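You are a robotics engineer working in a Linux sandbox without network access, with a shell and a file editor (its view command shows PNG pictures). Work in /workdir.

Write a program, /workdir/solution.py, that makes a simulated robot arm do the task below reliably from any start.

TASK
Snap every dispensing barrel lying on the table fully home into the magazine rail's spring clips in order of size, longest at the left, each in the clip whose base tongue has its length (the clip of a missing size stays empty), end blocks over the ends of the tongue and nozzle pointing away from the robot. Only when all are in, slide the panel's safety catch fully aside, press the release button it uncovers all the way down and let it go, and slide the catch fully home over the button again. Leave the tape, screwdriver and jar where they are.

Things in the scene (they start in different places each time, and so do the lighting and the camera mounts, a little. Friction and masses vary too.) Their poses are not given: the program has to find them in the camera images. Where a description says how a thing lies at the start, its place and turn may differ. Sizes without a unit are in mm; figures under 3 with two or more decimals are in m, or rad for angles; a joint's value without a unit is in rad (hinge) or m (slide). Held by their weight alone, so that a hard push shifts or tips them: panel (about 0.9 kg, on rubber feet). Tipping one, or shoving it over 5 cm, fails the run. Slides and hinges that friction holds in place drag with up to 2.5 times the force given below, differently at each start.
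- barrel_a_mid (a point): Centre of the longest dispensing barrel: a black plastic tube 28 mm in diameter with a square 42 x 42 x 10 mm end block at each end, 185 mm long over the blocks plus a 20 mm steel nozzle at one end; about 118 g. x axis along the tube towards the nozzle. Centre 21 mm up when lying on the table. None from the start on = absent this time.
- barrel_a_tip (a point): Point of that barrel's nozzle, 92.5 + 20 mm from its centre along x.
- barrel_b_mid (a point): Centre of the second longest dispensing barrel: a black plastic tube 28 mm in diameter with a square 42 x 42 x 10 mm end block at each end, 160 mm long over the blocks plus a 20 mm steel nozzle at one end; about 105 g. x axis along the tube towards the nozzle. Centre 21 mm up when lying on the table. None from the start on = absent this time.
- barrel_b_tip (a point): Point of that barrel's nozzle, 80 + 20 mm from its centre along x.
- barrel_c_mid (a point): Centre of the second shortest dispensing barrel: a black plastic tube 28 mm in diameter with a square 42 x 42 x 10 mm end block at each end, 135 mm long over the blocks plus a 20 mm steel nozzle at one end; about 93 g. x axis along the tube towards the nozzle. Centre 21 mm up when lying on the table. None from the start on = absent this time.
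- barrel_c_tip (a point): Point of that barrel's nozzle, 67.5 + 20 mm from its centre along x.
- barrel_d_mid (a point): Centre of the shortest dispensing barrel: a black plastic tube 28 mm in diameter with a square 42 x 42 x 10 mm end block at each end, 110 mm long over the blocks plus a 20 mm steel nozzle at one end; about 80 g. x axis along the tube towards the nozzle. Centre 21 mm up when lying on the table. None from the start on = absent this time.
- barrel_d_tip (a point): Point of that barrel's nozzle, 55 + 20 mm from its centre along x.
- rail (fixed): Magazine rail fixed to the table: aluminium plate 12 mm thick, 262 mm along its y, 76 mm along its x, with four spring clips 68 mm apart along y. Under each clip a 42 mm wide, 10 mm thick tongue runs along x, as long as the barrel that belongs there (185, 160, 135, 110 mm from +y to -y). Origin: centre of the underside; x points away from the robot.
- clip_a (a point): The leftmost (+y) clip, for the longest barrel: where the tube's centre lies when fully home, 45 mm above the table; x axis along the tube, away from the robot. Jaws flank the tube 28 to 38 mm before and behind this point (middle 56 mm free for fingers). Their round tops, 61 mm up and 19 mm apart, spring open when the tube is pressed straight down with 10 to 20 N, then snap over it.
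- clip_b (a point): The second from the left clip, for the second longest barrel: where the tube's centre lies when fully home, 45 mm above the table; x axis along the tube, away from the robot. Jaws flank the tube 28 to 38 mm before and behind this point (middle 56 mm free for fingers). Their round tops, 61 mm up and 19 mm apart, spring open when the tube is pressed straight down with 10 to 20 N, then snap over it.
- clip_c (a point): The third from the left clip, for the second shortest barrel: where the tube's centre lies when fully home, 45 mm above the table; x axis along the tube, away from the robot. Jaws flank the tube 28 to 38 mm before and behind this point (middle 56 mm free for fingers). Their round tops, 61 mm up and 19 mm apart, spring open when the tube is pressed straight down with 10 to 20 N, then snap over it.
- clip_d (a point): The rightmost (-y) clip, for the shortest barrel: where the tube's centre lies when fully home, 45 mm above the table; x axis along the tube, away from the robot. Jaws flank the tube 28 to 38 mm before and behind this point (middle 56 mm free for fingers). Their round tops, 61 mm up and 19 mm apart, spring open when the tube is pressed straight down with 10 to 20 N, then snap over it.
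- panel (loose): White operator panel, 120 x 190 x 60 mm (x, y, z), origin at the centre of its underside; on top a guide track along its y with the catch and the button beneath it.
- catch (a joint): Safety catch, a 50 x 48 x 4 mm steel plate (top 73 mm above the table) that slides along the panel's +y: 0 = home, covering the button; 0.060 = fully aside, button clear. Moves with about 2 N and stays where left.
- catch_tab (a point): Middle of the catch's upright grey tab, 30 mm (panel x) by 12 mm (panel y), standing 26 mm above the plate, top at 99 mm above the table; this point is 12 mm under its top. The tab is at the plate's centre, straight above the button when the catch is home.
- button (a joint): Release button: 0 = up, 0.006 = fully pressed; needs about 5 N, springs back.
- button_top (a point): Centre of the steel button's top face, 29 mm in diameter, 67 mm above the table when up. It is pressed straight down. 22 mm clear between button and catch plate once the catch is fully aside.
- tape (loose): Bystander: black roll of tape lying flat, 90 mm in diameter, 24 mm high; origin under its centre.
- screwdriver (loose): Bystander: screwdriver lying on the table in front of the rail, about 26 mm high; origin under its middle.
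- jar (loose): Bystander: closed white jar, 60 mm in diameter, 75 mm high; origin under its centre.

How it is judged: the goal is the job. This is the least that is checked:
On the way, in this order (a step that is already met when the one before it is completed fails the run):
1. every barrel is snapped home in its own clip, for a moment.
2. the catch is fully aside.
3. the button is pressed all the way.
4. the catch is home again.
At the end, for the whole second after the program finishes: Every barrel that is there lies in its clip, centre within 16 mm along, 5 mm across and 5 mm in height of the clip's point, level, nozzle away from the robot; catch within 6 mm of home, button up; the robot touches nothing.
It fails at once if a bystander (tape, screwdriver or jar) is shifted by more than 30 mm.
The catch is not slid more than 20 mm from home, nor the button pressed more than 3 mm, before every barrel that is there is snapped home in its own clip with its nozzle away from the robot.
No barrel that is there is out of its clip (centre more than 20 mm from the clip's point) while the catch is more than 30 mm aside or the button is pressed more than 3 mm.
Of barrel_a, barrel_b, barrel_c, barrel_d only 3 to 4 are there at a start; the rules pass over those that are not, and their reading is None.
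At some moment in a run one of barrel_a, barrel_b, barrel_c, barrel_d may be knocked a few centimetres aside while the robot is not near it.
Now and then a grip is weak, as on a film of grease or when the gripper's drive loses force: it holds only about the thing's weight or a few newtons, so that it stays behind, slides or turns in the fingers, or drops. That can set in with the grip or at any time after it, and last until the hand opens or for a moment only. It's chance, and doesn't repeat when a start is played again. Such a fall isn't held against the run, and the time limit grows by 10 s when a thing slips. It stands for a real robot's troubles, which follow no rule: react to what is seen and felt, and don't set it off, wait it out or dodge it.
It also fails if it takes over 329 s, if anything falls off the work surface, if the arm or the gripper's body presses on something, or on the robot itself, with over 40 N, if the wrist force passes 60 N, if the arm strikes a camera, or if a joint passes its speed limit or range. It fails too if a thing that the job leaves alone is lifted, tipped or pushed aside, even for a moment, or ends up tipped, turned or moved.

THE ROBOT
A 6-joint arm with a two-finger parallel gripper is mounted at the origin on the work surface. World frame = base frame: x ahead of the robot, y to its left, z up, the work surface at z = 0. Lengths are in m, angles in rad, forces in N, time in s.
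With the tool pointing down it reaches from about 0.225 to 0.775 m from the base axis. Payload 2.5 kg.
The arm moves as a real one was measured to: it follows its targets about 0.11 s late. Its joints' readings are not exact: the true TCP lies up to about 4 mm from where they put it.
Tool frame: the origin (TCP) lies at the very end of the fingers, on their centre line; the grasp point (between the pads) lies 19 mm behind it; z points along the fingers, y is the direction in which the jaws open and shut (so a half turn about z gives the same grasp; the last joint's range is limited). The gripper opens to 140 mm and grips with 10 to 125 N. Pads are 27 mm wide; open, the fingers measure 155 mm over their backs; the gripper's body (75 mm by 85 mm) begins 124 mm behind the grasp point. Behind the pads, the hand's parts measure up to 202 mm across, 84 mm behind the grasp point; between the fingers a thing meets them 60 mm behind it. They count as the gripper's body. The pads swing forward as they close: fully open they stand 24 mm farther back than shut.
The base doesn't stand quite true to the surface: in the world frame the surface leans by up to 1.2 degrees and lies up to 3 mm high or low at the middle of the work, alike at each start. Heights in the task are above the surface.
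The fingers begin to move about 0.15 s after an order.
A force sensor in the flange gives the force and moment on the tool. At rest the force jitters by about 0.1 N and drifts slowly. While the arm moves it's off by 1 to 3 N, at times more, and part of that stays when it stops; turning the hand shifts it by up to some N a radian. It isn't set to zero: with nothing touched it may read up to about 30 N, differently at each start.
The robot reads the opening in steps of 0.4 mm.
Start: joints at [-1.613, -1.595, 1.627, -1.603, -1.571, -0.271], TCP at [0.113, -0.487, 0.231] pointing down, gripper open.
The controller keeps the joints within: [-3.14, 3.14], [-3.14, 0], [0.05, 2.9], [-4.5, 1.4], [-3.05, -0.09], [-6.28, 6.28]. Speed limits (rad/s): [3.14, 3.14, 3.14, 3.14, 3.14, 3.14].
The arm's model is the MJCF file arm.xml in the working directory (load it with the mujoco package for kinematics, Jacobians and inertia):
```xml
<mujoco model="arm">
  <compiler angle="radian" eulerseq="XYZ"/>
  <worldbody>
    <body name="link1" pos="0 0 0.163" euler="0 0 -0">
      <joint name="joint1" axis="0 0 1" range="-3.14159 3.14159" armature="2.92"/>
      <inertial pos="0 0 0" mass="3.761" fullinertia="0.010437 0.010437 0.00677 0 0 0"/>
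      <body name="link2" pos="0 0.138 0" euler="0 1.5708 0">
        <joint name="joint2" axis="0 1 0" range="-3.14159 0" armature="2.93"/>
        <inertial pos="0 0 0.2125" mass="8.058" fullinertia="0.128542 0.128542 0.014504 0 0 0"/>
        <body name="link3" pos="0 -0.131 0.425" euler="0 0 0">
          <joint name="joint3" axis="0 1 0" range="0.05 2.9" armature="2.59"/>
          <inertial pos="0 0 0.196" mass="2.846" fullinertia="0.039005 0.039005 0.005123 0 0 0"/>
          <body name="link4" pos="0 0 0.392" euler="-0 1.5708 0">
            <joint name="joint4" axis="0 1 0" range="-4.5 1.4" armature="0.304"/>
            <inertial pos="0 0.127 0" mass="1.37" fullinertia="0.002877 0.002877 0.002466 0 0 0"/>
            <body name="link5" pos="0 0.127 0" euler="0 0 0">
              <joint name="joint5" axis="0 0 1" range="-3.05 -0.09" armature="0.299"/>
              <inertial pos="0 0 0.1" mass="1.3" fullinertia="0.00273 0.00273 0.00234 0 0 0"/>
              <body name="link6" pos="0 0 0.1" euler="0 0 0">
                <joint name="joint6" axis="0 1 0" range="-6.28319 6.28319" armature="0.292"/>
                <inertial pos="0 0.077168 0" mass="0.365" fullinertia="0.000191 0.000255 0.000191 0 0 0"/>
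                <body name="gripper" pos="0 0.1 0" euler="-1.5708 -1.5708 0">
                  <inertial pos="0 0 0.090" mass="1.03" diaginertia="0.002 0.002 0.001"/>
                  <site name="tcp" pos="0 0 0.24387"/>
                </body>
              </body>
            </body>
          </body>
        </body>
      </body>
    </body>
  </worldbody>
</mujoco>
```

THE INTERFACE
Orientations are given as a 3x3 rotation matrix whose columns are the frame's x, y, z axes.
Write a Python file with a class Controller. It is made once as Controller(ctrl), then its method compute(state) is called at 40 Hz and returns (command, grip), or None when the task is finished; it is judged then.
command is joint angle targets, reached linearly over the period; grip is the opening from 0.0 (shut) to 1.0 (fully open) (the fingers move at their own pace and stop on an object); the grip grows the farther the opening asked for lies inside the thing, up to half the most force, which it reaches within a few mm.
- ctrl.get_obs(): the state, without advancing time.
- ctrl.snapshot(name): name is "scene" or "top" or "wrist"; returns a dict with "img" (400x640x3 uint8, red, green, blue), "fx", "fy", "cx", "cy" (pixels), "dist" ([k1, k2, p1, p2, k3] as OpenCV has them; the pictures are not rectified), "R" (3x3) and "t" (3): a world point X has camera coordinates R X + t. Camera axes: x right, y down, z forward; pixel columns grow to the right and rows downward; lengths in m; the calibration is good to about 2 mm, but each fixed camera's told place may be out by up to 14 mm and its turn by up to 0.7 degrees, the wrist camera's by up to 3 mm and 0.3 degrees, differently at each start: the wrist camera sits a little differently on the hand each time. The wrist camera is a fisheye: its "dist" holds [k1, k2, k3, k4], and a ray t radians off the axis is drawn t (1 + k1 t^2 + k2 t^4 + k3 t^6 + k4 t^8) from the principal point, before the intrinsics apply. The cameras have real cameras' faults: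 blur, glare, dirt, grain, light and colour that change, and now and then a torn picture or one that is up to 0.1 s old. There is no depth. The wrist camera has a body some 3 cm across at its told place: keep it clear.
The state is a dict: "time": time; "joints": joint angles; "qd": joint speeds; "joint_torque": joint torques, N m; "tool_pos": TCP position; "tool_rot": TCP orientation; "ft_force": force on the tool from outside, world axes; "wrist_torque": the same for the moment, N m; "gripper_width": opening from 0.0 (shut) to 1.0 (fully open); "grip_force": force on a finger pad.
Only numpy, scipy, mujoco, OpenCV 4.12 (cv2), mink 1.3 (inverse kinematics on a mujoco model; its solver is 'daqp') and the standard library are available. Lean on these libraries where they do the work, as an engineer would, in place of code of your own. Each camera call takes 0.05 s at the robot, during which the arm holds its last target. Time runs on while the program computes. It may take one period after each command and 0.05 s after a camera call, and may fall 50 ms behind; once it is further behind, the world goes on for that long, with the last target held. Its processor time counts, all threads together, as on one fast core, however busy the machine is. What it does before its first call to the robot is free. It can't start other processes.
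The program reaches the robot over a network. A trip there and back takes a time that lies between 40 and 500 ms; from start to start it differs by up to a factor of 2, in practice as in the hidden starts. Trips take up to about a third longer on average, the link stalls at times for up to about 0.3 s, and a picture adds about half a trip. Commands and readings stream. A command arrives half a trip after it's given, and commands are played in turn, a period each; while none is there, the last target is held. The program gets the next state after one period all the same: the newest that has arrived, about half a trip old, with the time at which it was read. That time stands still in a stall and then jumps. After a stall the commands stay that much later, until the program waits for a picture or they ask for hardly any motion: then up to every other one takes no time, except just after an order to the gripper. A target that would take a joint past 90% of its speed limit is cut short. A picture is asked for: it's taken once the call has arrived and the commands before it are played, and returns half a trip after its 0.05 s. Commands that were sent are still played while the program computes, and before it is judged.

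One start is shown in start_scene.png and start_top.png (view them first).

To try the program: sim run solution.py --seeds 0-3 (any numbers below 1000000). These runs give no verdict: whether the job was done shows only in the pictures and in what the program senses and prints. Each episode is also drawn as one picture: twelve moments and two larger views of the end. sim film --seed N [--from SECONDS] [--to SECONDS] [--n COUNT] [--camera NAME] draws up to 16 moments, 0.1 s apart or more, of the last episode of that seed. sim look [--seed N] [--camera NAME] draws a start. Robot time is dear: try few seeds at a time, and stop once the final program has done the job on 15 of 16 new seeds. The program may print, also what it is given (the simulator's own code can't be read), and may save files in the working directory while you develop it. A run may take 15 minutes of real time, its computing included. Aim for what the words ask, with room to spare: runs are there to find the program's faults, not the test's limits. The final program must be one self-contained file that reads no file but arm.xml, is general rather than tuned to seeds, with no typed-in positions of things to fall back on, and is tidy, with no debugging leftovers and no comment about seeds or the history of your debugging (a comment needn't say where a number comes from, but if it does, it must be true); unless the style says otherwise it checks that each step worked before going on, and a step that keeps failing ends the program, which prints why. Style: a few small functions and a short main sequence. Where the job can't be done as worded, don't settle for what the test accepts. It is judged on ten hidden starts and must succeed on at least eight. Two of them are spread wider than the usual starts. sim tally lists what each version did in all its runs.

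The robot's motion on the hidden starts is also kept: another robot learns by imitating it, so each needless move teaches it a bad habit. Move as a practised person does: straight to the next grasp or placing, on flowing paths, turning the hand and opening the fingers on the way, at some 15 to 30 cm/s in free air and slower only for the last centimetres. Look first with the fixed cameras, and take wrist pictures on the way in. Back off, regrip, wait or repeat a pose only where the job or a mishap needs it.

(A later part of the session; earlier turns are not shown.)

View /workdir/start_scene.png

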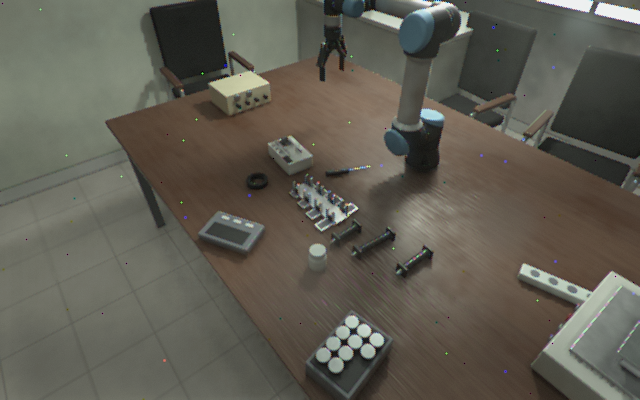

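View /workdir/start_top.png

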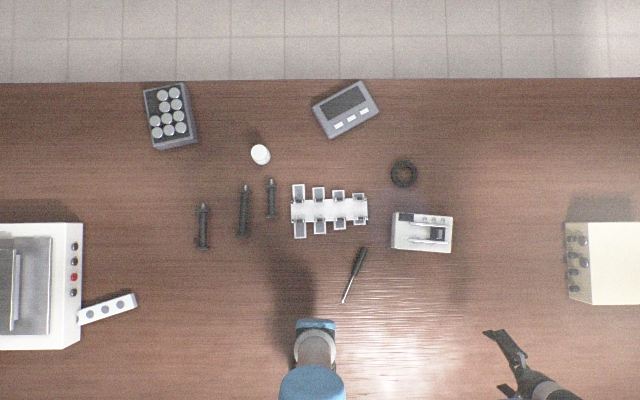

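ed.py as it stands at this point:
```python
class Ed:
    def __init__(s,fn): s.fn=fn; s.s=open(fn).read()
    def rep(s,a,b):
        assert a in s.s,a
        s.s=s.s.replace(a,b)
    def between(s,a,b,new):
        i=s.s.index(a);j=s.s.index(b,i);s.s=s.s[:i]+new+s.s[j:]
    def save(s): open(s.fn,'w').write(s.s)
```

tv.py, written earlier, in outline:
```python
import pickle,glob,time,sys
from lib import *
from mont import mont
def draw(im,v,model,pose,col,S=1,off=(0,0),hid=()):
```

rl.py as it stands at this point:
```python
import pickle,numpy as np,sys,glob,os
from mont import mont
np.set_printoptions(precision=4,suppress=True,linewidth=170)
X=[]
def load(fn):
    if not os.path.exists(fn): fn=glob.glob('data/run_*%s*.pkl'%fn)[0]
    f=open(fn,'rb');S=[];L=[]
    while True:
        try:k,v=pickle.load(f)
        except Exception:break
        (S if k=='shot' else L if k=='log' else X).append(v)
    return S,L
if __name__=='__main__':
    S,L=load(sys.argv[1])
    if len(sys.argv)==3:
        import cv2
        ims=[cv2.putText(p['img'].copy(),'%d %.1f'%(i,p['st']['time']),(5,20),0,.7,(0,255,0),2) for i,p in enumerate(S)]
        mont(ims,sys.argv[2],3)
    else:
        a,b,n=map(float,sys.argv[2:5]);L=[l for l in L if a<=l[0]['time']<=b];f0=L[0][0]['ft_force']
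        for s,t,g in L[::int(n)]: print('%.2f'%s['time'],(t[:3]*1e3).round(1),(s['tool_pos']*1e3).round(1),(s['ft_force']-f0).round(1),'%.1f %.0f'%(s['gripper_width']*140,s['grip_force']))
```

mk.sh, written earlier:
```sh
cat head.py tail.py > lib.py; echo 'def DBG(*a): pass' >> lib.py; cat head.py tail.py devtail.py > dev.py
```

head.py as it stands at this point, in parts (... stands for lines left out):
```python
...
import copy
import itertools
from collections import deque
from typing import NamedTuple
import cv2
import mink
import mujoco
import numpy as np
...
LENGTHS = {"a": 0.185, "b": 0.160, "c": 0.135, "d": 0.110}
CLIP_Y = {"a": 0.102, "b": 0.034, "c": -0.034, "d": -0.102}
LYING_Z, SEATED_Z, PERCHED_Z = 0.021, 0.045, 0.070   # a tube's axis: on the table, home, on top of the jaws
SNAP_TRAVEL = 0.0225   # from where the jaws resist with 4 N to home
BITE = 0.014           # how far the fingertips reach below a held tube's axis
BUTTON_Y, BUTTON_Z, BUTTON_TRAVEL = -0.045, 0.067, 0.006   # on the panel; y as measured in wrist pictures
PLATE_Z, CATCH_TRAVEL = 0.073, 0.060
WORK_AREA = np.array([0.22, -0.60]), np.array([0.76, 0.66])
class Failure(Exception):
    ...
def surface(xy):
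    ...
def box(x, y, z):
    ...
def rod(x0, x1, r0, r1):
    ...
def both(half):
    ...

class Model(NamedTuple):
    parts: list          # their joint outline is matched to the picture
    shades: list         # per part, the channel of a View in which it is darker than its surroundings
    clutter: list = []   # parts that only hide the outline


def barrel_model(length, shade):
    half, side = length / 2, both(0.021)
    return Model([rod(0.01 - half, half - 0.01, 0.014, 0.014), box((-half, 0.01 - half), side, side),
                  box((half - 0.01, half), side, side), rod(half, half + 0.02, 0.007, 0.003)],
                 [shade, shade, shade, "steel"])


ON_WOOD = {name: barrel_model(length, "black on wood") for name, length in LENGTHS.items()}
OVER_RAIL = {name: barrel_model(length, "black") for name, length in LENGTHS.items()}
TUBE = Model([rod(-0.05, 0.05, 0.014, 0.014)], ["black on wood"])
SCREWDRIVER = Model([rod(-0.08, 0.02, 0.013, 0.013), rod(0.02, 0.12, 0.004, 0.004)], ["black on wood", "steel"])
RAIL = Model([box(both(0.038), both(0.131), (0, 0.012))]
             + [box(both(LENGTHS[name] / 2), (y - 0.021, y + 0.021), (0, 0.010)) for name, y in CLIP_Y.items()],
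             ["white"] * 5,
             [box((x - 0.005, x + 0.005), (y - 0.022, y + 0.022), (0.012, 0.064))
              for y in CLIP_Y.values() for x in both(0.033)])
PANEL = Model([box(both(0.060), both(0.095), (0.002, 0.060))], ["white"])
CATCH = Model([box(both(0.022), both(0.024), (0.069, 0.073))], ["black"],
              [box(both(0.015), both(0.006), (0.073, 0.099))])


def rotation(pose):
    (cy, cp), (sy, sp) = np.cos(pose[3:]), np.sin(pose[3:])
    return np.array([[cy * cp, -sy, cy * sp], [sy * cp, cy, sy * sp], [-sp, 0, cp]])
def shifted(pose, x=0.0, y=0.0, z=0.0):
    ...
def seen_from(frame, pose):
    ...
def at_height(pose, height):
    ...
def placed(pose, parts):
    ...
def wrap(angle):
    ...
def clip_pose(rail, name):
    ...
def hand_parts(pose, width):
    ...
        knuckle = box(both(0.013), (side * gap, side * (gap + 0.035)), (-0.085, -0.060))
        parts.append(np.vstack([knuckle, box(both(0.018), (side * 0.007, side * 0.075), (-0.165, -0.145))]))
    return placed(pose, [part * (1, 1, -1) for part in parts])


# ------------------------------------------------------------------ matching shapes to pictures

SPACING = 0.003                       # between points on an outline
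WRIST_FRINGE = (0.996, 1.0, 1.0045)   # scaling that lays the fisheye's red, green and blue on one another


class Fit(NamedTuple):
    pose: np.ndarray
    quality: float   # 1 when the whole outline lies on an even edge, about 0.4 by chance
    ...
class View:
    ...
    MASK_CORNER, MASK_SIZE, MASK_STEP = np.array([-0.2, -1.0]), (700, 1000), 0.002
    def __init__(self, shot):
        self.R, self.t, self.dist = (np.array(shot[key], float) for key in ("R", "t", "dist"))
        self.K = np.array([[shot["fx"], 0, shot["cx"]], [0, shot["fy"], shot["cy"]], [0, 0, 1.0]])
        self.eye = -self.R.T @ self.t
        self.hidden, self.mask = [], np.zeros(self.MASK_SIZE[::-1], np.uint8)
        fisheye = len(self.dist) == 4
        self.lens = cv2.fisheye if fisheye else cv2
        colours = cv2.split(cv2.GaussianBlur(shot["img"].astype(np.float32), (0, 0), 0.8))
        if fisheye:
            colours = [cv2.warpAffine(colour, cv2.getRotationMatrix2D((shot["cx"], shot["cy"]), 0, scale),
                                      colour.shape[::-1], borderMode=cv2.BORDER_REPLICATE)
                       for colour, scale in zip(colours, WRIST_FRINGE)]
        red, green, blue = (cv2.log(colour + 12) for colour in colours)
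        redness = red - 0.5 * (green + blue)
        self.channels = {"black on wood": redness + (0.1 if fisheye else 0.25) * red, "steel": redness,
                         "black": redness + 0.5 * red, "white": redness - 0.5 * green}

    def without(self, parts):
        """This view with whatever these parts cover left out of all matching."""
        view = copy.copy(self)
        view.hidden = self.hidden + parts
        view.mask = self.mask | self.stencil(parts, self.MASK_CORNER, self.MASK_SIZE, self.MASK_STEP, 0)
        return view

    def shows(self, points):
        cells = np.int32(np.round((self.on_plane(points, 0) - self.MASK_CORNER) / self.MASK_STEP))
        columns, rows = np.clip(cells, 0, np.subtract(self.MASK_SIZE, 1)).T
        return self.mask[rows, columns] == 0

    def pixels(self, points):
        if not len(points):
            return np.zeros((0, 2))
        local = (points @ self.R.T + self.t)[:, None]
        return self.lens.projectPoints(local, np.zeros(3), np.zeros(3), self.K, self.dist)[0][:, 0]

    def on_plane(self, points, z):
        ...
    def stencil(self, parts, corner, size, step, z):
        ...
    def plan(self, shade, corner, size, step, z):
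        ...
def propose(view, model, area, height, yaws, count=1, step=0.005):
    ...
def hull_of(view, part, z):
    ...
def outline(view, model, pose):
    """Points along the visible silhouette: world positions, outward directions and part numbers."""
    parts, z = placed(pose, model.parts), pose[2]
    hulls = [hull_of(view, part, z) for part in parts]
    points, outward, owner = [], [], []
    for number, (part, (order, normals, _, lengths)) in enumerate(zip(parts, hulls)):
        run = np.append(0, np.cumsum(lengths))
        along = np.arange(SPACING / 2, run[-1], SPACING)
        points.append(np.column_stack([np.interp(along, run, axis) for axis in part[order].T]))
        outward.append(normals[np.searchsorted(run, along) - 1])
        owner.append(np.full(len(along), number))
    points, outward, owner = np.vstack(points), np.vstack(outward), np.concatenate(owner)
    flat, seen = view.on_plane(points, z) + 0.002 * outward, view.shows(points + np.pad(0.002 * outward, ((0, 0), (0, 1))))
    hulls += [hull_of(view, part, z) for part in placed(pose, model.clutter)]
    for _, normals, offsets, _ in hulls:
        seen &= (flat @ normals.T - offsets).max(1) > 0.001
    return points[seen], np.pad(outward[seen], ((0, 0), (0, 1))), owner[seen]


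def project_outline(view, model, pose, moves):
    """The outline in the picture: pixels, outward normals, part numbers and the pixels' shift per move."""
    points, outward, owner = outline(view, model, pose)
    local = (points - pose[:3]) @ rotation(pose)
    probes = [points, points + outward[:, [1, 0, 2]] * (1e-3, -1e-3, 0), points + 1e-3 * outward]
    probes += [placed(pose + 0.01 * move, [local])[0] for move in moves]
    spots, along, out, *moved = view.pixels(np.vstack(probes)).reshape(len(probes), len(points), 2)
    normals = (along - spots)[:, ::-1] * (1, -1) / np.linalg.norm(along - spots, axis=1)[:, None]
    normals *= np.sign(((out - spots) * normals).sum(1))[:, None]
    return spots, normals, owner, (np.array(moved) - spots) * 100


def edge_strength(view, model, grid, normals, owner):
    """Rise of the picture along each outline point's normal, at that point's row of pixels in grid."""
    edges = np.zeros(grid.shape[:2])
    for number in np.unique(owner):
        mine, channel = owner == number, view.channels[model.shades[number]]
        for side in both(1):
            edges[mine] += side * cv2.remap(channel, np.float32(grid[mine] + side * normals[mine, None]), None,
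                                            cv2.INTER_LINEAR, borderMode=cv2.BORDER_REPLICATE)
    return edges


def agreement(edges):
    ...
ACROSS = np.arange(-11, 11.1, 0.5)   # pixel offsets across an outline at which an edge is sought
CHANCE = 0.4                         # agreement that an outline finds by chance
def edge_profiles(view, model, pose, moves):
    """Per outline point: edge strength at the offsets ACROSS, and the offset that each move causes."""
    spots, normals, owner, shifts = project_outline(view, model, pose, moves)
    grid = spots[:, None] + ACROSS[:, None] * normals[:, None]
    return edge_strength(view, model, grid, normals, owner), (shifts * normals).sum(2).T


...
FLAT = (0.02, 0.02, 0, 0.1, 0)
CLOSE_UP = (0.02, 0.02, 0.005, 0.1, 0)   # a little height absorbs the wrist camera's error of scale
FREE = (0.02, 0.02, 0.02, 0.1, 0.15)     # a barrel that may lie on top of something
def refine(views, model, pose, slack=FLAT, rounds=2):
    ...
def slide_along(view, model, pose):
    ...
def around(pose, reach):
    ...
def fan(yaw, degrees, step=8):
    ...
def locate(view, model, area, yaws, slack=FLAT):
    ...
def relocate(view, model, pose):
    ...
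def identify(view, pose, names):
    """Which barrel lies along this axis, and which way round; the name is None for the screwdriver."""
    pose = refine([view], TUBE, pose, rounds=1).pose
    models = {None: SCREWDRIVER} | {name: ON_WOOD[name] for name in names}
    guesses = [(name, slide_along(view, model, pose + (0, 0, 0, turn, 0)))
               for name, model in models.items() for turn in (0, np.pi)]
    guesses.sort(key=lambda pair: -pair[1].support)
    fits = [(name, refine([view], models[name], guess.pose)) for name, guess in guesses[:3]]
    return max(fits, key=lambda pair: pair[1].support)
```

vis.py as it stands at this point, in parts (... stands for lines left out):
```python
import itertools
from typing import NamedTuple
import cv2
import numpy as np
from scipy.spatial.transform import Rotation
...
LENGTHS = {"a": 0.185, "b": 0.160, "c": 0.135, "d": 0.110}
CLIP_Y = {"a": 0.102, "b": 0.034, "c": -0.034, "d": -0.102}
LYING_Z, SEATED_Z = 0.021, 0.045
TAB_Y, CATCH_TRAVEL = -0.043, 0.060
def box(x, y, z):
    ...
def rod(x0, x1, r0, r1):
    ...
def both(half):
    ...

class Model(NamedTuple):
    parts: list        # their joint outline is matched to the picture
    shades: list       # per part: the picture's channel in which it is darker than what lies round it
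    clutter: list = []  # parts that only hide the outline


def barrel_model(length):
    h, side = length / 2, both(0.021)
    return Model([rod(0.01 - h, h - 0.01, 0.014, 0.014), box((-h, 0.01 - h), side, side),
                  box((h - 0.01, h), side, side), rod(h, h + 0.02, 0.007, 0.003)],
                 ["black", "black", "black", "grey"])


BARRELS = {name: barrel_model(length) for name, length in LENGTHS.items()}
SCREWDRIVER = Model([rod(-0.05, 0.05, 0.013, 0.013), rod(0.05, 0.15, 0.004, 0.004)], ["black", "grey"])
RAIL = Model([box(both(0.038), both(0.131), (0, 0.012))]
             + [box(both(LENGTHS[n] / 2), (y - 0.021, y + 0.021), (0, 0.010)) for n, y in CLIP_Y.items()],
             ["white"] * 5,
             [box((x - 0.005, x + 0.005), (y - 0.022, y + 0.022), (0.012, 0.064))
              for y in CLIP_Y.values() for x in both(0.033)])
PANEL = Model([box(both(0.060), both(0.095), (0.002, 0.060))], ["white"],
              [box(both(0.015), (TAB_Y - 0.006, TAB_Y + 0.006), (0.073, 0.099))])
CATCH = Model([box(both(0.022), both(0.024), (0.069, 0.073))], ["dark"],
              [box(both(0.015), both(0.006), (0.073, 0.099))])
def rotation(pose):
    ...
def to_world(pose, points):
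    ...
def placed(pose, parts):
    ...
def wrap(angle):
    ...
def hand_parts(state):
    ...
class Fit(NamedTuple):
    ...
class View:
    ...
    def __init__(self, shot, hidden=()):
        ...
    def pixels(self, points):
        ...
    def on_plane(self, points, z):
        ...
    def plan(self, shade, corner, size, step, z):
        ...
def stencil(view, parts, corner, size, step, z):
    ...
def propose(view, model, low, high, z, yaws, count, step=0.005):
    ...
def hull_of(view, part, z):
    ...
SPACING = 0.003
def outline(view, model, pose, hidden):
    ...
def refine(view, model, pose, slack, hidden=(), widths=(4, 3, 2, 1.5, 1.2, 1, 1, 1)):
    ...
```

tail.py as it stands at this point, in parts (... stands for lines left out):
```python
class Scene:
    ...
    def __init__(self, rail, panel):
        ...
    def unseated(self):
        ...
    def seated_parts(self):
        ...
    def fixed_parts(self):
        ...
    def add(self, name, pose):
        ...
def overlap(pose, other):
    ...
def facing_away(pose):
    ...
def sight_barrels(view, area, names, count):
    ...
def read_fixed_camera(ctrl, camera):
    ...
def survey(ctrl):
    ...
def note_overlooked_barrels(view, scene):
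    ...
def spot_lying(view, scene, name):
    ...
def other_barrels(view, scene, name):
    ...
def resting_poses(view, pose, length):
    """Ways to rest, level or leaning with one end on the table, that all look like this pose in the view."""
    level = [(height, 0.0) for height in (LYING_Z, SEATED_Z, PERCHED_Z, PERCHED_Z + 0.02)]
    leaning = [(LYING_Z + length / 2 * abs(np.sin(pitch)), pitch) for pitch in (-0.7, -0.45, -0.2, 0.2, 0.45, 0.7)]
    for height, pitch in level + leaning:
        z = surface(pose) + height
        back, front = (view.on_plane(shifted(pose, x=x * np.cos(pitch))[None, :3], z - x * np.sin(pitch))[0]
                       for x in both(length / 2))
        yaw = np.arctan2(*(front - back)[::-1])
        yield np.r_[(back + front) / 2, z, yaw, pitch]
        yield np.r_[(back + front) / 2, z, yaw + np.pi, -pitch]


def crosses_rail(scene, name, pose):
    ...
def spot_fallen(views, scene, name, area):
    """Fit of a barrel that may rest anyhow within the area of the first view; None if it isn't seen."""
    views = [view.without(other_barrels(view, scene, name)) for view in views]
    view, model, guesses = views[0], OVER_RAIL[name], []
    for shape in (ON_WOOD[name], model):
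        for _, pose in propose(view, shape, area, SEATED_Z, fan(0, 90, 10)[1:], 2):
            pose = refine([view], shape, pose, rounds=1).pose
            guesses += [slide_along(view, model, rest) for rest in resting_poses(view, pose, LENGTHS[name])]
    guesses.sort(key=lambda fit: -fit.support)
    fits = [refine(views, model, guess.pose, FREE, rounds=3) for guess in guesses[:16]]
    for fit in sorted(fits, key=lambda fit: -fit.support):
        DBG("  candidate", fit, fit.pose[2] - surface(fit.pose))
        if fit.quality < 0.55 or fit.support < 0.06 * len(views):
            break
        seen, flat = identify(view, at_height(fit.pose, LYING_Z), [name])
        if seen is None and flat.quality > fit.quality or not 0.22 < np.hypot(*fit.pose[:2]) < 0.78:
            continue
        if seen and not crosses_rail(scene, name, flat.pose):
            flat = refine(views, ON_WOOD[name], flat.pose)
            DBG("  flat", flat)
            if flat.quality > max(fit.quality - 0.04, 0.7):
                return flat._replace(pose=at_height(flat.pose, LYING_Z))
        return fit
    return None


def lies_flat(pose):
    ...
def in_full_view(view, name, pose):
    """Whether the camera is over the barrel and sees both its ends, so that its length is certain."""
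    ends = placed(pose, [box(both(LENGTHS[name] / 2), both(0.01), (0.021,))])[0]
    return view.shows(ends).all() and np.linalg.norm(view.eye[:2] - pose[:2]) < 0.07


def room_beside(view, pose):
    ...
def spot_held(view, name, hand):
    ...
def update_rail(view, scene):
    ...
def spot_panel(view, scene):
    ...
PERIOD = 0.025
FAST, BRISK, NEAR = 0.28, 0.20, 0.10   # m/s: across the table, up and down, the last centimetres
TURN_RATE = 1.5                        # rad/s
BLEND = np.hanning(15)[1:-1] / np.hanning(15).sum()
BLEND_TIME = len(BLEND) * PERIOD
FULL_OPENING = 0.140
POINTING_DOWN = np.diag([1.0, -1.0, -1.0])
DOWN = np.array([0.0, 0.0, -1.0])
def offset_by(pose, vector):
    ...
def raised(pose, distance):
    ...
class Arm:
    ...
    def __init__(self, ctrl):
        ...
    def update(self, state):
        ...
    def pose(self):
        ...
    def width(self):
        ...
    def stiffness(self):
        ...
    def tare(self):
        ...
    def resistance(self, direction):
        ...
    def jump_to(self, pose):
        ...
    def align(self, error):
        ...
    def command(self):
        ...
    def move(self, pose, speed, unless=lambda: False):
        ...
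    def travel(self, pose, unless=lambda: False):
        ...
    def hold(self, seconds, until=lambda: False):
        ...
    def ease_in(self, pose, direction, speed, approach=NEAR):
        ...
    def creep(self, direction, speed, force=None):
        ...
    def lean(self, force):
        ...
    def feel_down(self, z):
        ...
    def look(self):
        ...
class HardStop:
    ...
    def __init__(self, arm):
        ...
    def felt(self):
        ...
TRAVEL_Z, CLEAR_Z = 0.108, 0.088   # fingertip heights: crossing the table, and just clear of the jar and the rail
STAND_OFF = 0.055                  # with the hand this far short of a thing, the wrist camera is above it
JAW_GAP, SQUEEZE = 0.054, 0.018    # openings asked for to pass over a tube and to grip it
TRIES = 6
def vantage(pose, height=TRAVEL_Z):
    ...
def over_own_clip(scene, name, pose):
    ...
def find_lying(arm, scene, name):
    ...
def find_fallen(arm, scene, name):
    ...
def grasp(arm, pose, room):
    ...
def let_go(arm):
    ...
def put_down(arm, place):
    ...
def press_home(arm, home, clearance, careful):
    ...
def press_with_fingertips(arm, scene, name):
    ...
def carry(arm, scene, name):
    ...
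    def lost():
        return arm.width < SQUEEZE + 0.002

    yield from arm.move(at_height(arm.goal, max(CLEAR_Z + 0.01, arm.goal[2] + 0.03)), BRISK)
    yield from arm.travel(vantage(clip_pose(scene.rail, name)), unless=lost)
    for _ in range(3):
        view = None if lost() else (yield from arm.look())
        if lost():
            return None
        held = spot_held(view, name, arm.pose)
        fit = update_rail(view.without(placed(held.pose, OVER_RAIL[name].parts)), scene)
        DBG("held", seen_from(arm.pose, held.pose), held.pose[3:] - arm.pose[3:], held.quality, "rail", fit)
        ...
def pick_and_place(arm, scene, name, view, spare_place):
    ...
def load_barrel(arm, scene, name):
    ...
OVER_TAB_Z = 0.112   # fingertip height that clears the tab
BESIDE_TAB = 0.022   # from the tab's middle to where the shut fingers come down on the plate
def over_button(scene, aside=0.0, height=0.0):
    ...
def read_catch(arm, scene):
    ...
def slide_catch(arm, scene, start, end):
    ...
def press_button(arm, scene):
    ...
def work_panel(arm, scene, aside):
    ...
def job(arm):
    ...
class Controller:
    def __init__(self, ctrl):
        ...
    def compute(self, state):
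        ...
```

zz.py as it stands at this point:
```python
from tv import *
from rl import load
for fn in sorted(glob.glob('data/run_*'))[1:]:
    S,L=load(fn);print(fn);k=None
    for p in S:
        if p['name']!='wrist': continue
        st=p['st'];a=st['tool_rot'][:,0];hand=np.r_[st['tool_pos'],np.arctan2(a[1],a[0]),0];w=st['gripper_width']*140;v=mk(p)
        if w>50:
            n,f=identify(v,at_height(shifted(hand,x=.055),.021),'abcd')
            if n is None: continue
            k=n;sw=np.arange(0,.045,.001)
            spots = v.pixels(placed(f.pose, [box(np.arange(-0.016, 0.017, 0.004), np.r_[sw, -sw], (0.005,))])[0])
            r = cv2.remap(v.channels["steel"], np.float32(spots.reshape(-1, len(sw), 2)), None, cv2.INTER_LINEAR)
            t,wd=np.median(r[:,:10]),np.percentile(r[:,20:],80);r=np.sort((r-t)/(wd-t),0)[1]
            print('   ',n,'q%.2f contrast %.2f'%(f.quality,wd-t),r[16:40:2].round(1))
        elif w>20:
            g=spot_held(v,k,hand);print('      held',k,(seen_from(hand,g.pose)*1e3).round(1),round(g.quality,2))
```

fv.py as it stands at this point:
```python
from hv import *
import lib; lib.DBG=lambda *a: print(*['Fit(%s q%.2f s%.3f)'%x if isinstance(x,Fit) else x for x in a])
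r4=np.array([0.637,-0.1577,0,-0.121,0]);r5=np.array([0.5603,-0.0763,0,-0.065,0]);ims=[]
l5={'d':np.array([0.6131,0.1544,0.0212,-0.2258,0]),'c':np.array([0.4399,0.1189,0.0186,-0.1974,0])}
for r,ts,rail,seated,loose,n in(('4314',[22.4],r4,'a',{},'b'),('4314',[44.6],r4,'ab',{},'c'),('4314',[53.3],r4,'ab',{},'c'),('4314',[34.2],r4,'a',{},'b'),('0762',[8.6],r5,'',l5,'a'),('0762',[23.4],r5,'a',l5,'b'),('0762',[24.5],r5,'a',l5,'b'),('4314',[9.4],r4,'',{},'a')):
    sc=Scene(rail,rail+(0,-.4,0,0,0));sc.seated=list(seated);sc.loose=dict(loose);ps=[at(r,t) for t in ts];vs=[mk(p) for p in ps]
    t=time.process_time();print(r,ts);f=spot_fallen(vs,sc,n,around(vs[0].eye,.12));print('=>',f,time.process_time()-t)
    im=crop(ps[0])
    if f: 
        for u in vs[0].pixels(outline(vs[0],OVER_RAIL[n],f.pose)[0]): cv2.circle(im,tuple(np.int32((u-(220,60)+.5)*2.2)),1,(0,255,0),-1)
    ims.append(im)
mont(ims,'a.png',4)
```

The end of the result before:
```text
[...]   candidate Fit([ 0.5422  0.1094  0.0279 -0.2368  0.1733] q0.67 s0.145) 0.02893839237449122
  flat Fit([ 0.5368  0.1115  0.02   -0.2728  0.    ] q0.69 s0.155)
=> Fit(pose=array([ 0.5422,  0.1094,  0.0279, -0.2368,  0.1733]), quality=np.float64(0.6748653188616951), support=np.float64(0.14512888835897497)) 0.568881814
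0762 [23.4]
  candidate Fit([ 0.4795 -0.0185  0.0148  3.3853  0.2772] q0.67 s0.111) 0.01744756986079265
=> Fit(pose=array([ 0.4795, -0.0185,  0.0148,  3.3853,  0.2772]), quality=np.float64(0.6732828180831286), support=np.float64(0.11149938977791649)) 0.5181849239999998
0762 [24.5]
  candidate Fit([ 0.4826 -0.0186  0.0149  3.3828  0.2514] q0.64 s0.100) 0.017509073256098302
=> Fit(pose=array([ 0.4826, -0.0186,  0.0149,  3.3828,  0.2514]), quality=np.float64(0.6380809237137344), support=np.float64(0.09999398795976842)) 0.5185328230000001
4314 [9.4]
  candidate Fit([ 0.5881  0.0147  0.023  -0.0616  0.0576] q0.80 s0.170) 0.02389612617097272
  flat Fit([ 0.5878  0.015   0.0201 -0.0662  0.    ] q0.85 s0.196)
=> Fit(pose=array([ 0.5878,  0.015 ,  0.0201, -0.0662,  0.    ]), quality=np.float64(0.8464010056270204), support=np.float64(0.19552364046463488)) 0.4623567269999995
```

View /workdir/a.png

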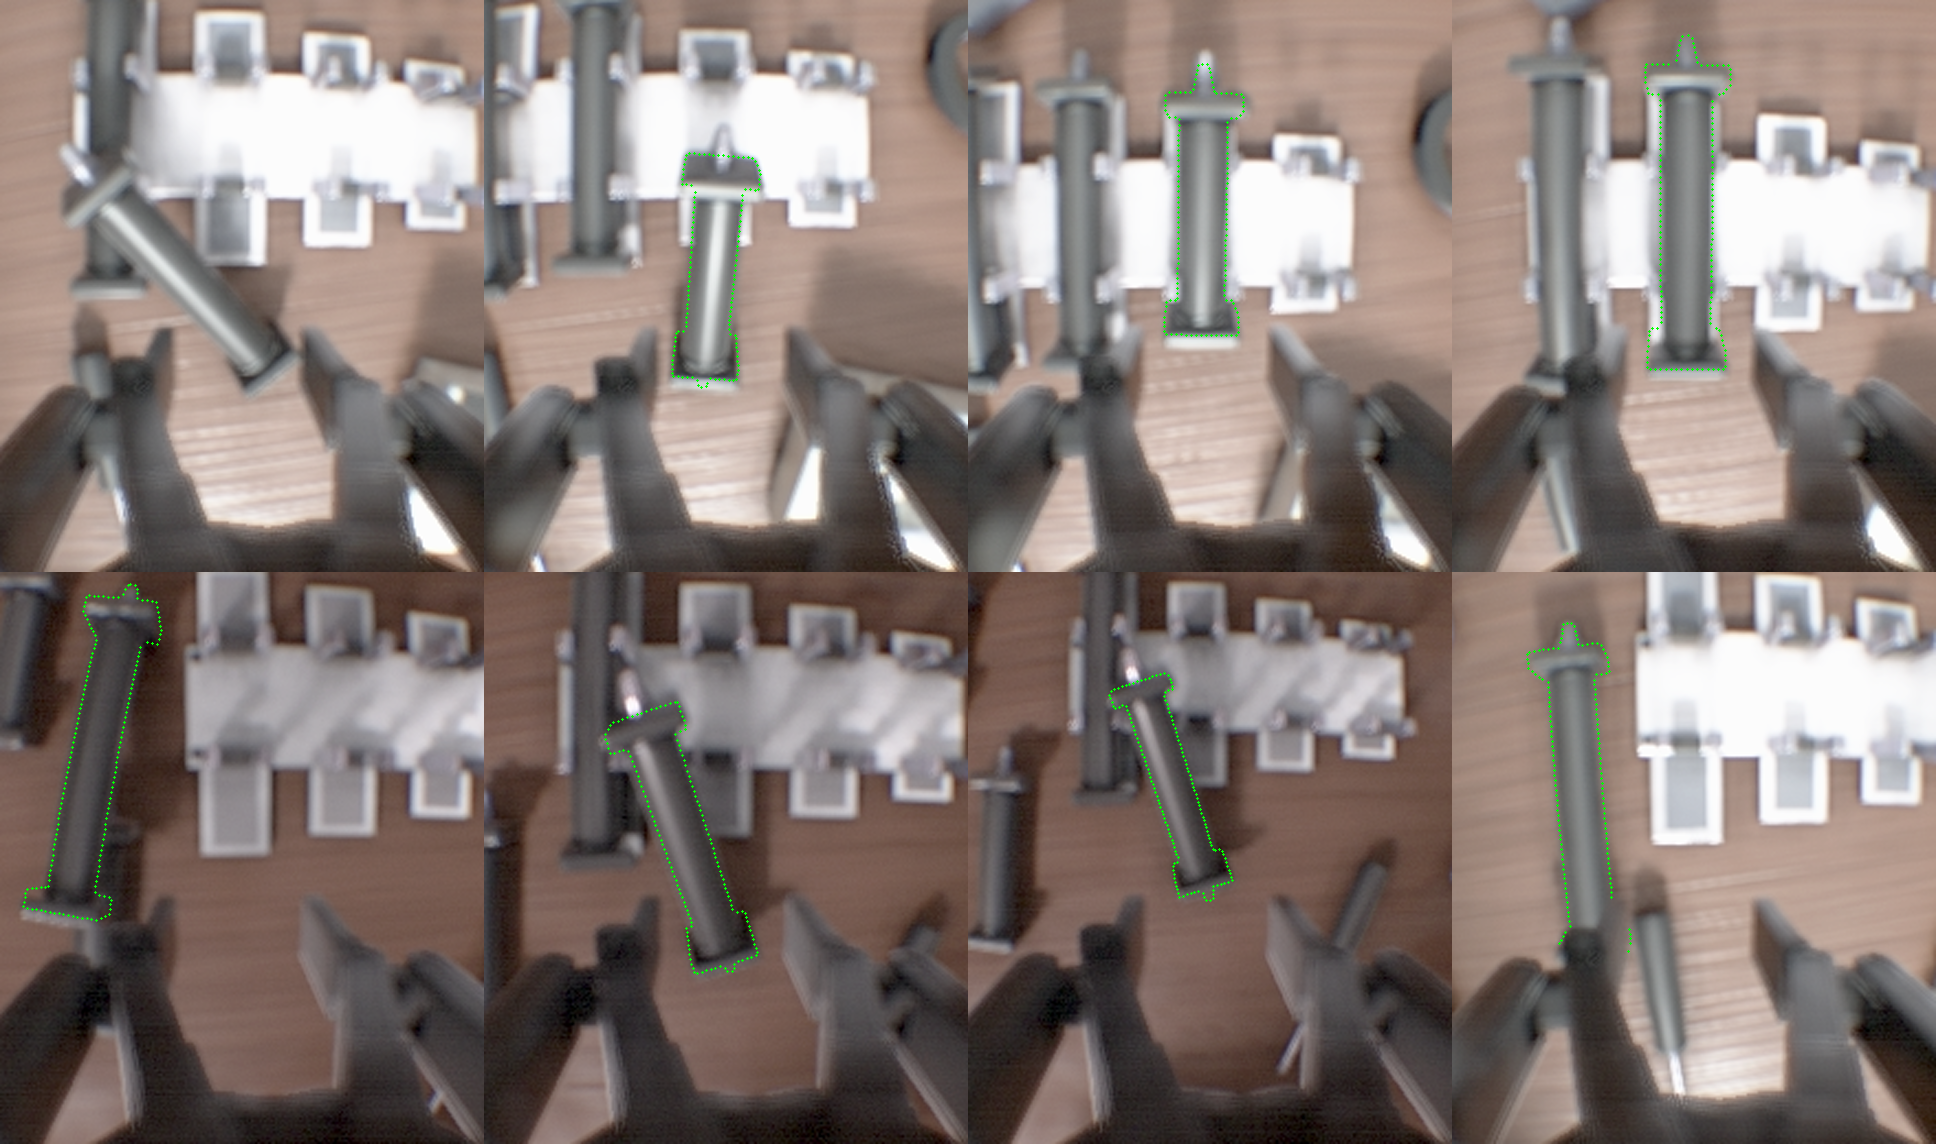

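```bash
cd /workdir; python - <<'E'
from ed import Ed
e=Ed('head.py')
e.between("def barrel_model","RAIL = Model",'''def barrel_model(length):
    half, side = length / 2, both(0.021)
    return Model([rod(0.01 - half, half - 0.01, 0.014, 0.014), box((-half, 0.01 - half), side, side),
                  box((half - 0.01, half), side, side), rod(half, half + 0.02, 0.007, 0.003)],
                 ["black"] * 3 + ["steel"])


BARRELS = {name: barrel_model(length) for name, length in LENGTHS.items()}
TUBE = Model([rod(-0.05, 0.05, 0.014, 0.014)], ["black"])
SCREWDRIVER = Model([rod(-0.08, 0.02, 0.013, 0.013), rod(0.02, 0.12, 0.004, 0.004)], ["black", "steel"])
''')
e.rep('(0.069, 0.073))], ["black"]','(0.069, 0.073))], ["black on pale"]')
e.rep('''{"black on wood": redness + (0.1 if fisheye else 0.25) * red, "steel": redness,
                         "black": redness + 0.5 * red,''','''{"black": redness + (0.1 if fisheye else 0.25) * red, "steel": redness,
                         "black on pale": redness + 0.5 * red,''')
e.rep("self.hidden, self.mask = [], np.zeros(self.MASK_SIZE[::-1], np.uint8)","self.hidden, self.mask = [], np.zeros(self.MASK_SIZE[::-1], np.uint8)")
e.between("    def without","    def pixels",'''    def marked(self, parts, mark):
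        view = copy.copy(self)
        view.mask = self.mask | mark * self.stencil(parts, self.MASK_CORNER, self.MASK_SIZE, self.MASK_STEP, 0)
        return view

    def without(self, parts):
        """This view with whatever these parts cover left out of all matching."""
        view = self.marked(parts, HIDDEN)
        view.hidden = self.hidden + parts
        return view

    def marks(self, points):
        cells = np.int32(np.round((self.on_plane(points, 0) - self.MASK_CORNER) / self.MASK_STEP))
        columns, rows = np.clip(cells, 0, np.subtract(self.MASK_SIZE, 1)).T
        return self.mask[rows, columns]

''')
e.rep("SPACING = 0.003 ","HIDDEN, PALE = 1, 2                   # marks on a view: not to be matched; metal instead of wood behind\nSPACING = 0.003 ")
e.rep('''world positions, outward directions and part numbers.''','''world positions, outward directions and the channels that show them.''')
e.rep("points, outward, owner = [], [], []","points, outward, shades = [], [], []")
e.rep("for number, (part, (order, normals, _, lengths)) in enumerate(zip(parts, hulls)):","for part, shade, (order, normals, _, lengths) in zip(parts, model.shades, hulls):")
e.between("        owner.append","    hulls += ",'''        shades += [shade] * len(along)
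    points, outward, shades = np.vstack(points), np.pad(np.vstack(outward), ((0, 0), (0, 1))), np.array(shades, "U16")
    marks, flat = view.marks(points + 0.002 * outward), view.on_plane(points + 0.002 * outward, z)
    shades[(marks == PALE) & (shades == "black")] = "black on pale"
    seen = (marks == 0) | (marks == PALE) & (shades != "steel")
''')
e.rep("return points[seen], np.pad(outward[seen], ((0, 0), (0, 1))), owner[seen]","return points[seen], outward[seen], shades[seen]")
e.rep("def edge_strength(view, model, grid","def edge_strength(view, grid");e.rep("edge_strength(view, model, ","edge_strength(view, ")
e.rep('''    for number in np.unique(owner):
        mine, channel = owner == number, view.channels[model.shades[number]]''','''    for shade in np.unique(shades):
        mine, channel = shades == shade, view.channels[shade]''')
e.rep("owner","shades");e.rep("part numbers and","channels and");e.rep("ON_WOOD","BARRELS")
e.save()
e=Ed('tail.py')
e.rep("view.shows(ends).all()","not (view.marks(ends) & HIDDEN).any()")
e.between("    views = [view.without(other_b","    guesses.sort",'''    views = [view.without(other_barrels(view, scene, name)).marked(placed(scene.rail, RAIL.parts + RAIL.clutter), PALE)
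             for view in views]
    view, model, guesses = views[0], BARRELS[name], []
    for shade in ("black", "black on pale"):
        for _, pose in propose(view, TUBE._replace(shades=[shade]), area, SEATED_Z, fan(0, 90, 10)[1:], 3):
            pose = refine([view], TUBE, pose, rounds=1).pose
            pose[3] += np.pi * (np.cos(pose[3] - scene.loose[name][3]) < 0)   # a short fall does not turn it round
            guesses += [slide_along(view, model, rest) for rest in resting_poses(view, pose, LENGTHS[name])]
''')
e.rep('''        yaw = np.arctan2(*(front - back)[::-1])
        yield np.r_[(back + front) / 2, z, yaw, pitch]
        yield np.r_[(back + front) / 2, z, yaw + np.pi, -pitch]
''','''        yield np.r_[(back + front) / 2, z, np.arctan2(*(front - back)[::-1]), pitch]
''')
e.rep('''        held = spot_held(view, name, arm.pose)
        fit = update_rail(view.without(placed(held.pose, OVER_RAIL[name].parts)), scene)
''','''        wide = [part * (1.05, 1.25, 1) for part in BARRELS[name].parts]
        fit = update_rail(view.without(placed(shifted(arm.pose, z=BITE), wide)), scene)
        held = spot_held(view.marked(placed(scene.rail, RAIL.parts + RAIL.clutter), PALE), name, arm.pose)
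''')
e.rep("OVER_RAIL","BARRELS");e.rep("ON_WOOD","BARRELS")
e.save()
E
sh mk.sh; sed -i 's/OVER_RAIL/BARRELS/; s/sc.loose=dict(loose);/sc.loose=dict(loose);sc.loose[n]=rail;/' fv.py; OMP_NUM_THREADS=1 python fv.py
cat > zz.py <<'E'
from tv import *
from rl import load
for fn in sorted(glob.glob('data/run_*'))[1:]:
    S,L=load(fn);print(fn);k=None;seated=[];sc=None
    for p in S:
        if p['name']!='wrist':
            if sc is None: r=locate(mk(p),RAIL,WORK_AREA,fan(0,48)).pose;sc=Scene(r,r)
            continue
        st=p['st'];a=st['tool_rot'][:,0];hand=np.r_[st['tool_pos'],np.arctan2(a[1],a[0]),0];w=st['gripper_width']*140;v=mk(p)
        if 20<w<30:
            k=min('abcd',key=lambda n:abs(seen_from(hand,clip_pose(sc.rail,n))[1]))
            wide = [part * (1.05, 1.25, 1) for part in BARRELS[k].parts]
            f = update_rail(v.without(placed(shifted(hand, z=BITE), wide)), sc)
            g=spot_held(v.marked(placed(sc.rail, RAIL.parts + RAIL.clutter), PALE),k,hand);print('      held',k,(seen_from(hand,g.pose)*1e3).round(1),round(g.quality,2),f.pose,round(f.quality,2));sc.seated.append(k)
E
python zz.py
```

View /workdir/a.png

```text
4314 [22.4]
  candidate Fit([ 0.5576 -0.0888  0.0374  0.5773 -0.3948] q0.82 s0.145) 0.039330317923482544
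=> Fit(pose=array([ 0.5576, -0.0888,  0.0374,  0.5773, -0.3948]), quality=np.float64(0.8236923899069297), support=np.float64(0.14490279734816996)) 0.41113273100000003
4314 [44.6]
  candidate Fit([ 0.5475 -0.1787  0.0253 -0.1932 -0.2296] q0.83 s0.160) 0.027928518709988824
=> Fit(pose=array([ 0.5475, -0.1787,  0.0253, -0.1932, -0.2296]), quality=np.float64(0.8253461652300067), support=np.float64(0.1595048119612525)) 0.33675907400000016
4314 [53.3]
  candidate Fit([ 0.6345 -0.192   0.0479 -0.1254 -0.2338] q0.78 s0.164) 0.049351703586497715
=> Fit(pose=array([ 0.6345, -0.192 ,  0.0479, -0.1254, -0.2338]), quality=np.float64(0.778975082057208), support=np.float64(0.16371723544871386)) 0.37106902899999983
4314 [34.2]
  candidate Fit([ 0.6421 -0.1245  0.0545 -0.1204 -0.0386] q0.78 s0.182) 0.05537887084447779
=> Fit(pose=array([ 0.6421, -0.1245,  0.0545, -0.1204, -0.0386]), quality=np.float64(0.780006856845143), support=np.float64(0.1824032912856686)) 0.4144265490000003
0762 [8.6]
  candidate Fit([ 0.5382  0.106   0.0412 -0.2156  0.228 ] q0.73 s0.174) 0.04231136653115912
  flat Fit([ 0.5369  0.1115  0.0199 -0.2727  0.    ] q0.69 s0.155)
=> Fit(pose=array([ 0.5382,  0.106 ,  0.0412, -0.2156,  0.228 ]), quality=np.float64(0.734841046366563), support=np.float64(0.1737825030642462)) 0.568770979
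0762 [23.4]
  candidate Fit([ 0.4232  0.1303  0.0044 -0.2264 -0.0973] q0.83 s0.124) 0.006989506726008681
  flat Fit([0.4215 0.1247 0.0184 2.9623 0.    ] q0.89 s0.124)
=> Fit(pose=array([0.4215, 0.1247, 0.0183, 2.9623, 0.    ]), quality=np.float64(0.8914756816034514), support=np.float64(0.12385187176406975)) 0.42347264799999973
0762 [24.5]
  candidate Fit([ 0.4819 -0.019   0.0321  0.246  -0.3113] q0.70 s0.119) 0.034735338716312285
=> Fit(pose=array([ 0.4819, -0.019 ,  0.0321,  0.246 , -0.3113]), quality=np.float64(0.7022656789987334), support=np.float64(0.11879041184650217)) 0.44535411300000005
4314 [9.4]
  candidate Fit([ 0.5869  0.0141  0.0257 -0.0651  0.0108] q0.85 s0.197) 0.0266231110142695
  flat Fit([ 0.5878  0.015   0.0201 -0.0662  0.    ] q0.85 s0.197)
=> Fit(pose=array([ 0.5878,  0.015 ,  0.0201, -0.0662,  0.    ]), quality=np.float64(0.8497530485301514), support=np.float64(0.1969918352562063)) 0.44891791700000017
data/run_216940399973.pkl
      held a [-2.  -0.1 14. ] 0.76 [ 0.6003 -0.1597  0.0042 -0.0731  0.    ] 0.9
      held b [-2.3 -0.1 14. ] 0.67 [ 0.5996 -0.1596  0.0026 -0.0694  0.    ] 0.88
      held c [-2.   0.4 14. ] 0.77 [ 0.5996 -0.1589  0.0046 -0.0686  0.    ] 0.75
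      held d [-2.4 -0.2 14. ] 0.75 [ 0.5992 -0.1593  0.0071 -0.0681  0.    ] 0.85
data/run_217187800997.pkl
      held a [-1.2  2.2 14. ] 0.81 [ 0.6158  0.0207  0.005  -0.098   0.    ] 0.87
      held b [-1.8  2.2 14. ] 0.84 [ 0.6154  0.0209  0.0035 -0.0965  0.    ] 0.85
      held d [-3.3  1.9 14. ] 0.75 [ 0.615   0.0206  0.0086 -0.0944  0.    ] 0.85
data/run_217187805229.pkl
      held a [-1.2  0.7 14. ] 0.76 [ 0.6201 -0.0257  0.0032 -0.1408  0.    ] 0.86
      held b [-5.4  0.4 14. ] 0.67 [ 0.6198 -0.0256  0.0014 -0.1385  0.    ] 0.87
      held c [ 0.8  0.4 14. ] 0.76 [ 0.6196 -0.025   0.0035 -0.1388  0.    ] 0.78
      held d [-1.2  0.4 14. ] 0.79 [ 0.619  -0.025   0.0053 -0.1359  0.    ] 0.79
data/run_217576815155.pkl
      held a [-1.5  4.9 14. ] 0.77 [ 0.649  -0.0161  0.0023  0.136   0.    ] 0.85
      held b [-2.   5.5 14. ] 0.59 [ 0.6487 -0.0153  0.0021  0.1362  0.    ] 0.86
      held c [-0.4  5.  14. ] 0.63 [ 0.6482 -0.0151  0.0042  0.1396  0.    ] 0.82
      held d [-0.9  4.  14. ] 0.66 [ 0.6479 -0.0155  0.0077  0.1421  0.    ] 0.82
data/run_217576815185.pkl
      held a [ 0.2  1.1 14. ] 0.77 [ 0.5951 -0.0262  0.0052 -0.1434  0.    ] 0.81
      held b [-0.8  1.1 14. ] 0.74 [ 0.5942 -0.026   0.0038 -0.1416  0.    ] 0.83
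      held c [ 0.1  1.2 14. ] 0.74 [ 0.5938 -0.0255  0.0052 -0.1406  0.    ] 0.78
      held d [-2.3  2.1 14. ] 0.63 [ 0.5929 -0.0261  0.0067 -0.1325  0.    ] 0.81
data/run_217576815186.pkl
      held a [-0.8  2.4 14. ] 0.78 [ 0.6316 -0.1527  0.005  -0.1176  0.    ] 0.86
      held b [-0.5  2.  14. ] 0.72 [ 0.631  -0.1528  0.0029 -0.1162  0.    ] 0.86
      held c [ 0.4  2.2 14. ] 0.76 [ 0.6308 -0.1519  0.0048 -0.1167  0.    ] 0.75
      held d [-0.6  1.6 14. ] 0.7 [ 0.6304 -0.152   0.0079 -0.1161  0.    ] 0.81
data/run_217576815421.pkl
      held a [-1.9  1.4 14. ] 0.72 [ 0.527  -0.1321  0.0019 -0.085   0.    ] 0.88
      held b [-1.5  1.3 14. ] 0.79 [ 0.5262 -0.1321  0.     -0.0816  0.    ] 0.84
      held c [-0.5  1.  14. ] 0.74 [ 0.5264 -0.1312  0.0026 -0.0836  0.    ] 0.75
      held d [-0.2  0.9 14. ] 0.81 [ 0.526  -0.1314  0.005  -0.079   0.    ] 0.77
data/run_217832294314.pkl
      held a [-0.1  1.9 14. ] 0.69 [ 0.6371 -0.1577  0.0021 -0.1204  0.    ] 0.84
      held b [-5.2  0.6 14. ] 0.65 [ 0.6367 -0.1578  0.0003 -0.1207  0.    ] 0.85
      held c [ 0.8  1.3 14. ] 0.45 [ 0.6366 -0.1569  0.0018 -0.1213  0.    ] 0.8
data/run_217832450762.pkl
      held a [ 1.7  0.8 14. ] 0.75 [ 0.5603 -0.0763  0.0008 -0.0649  0.    ] 0.88
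```

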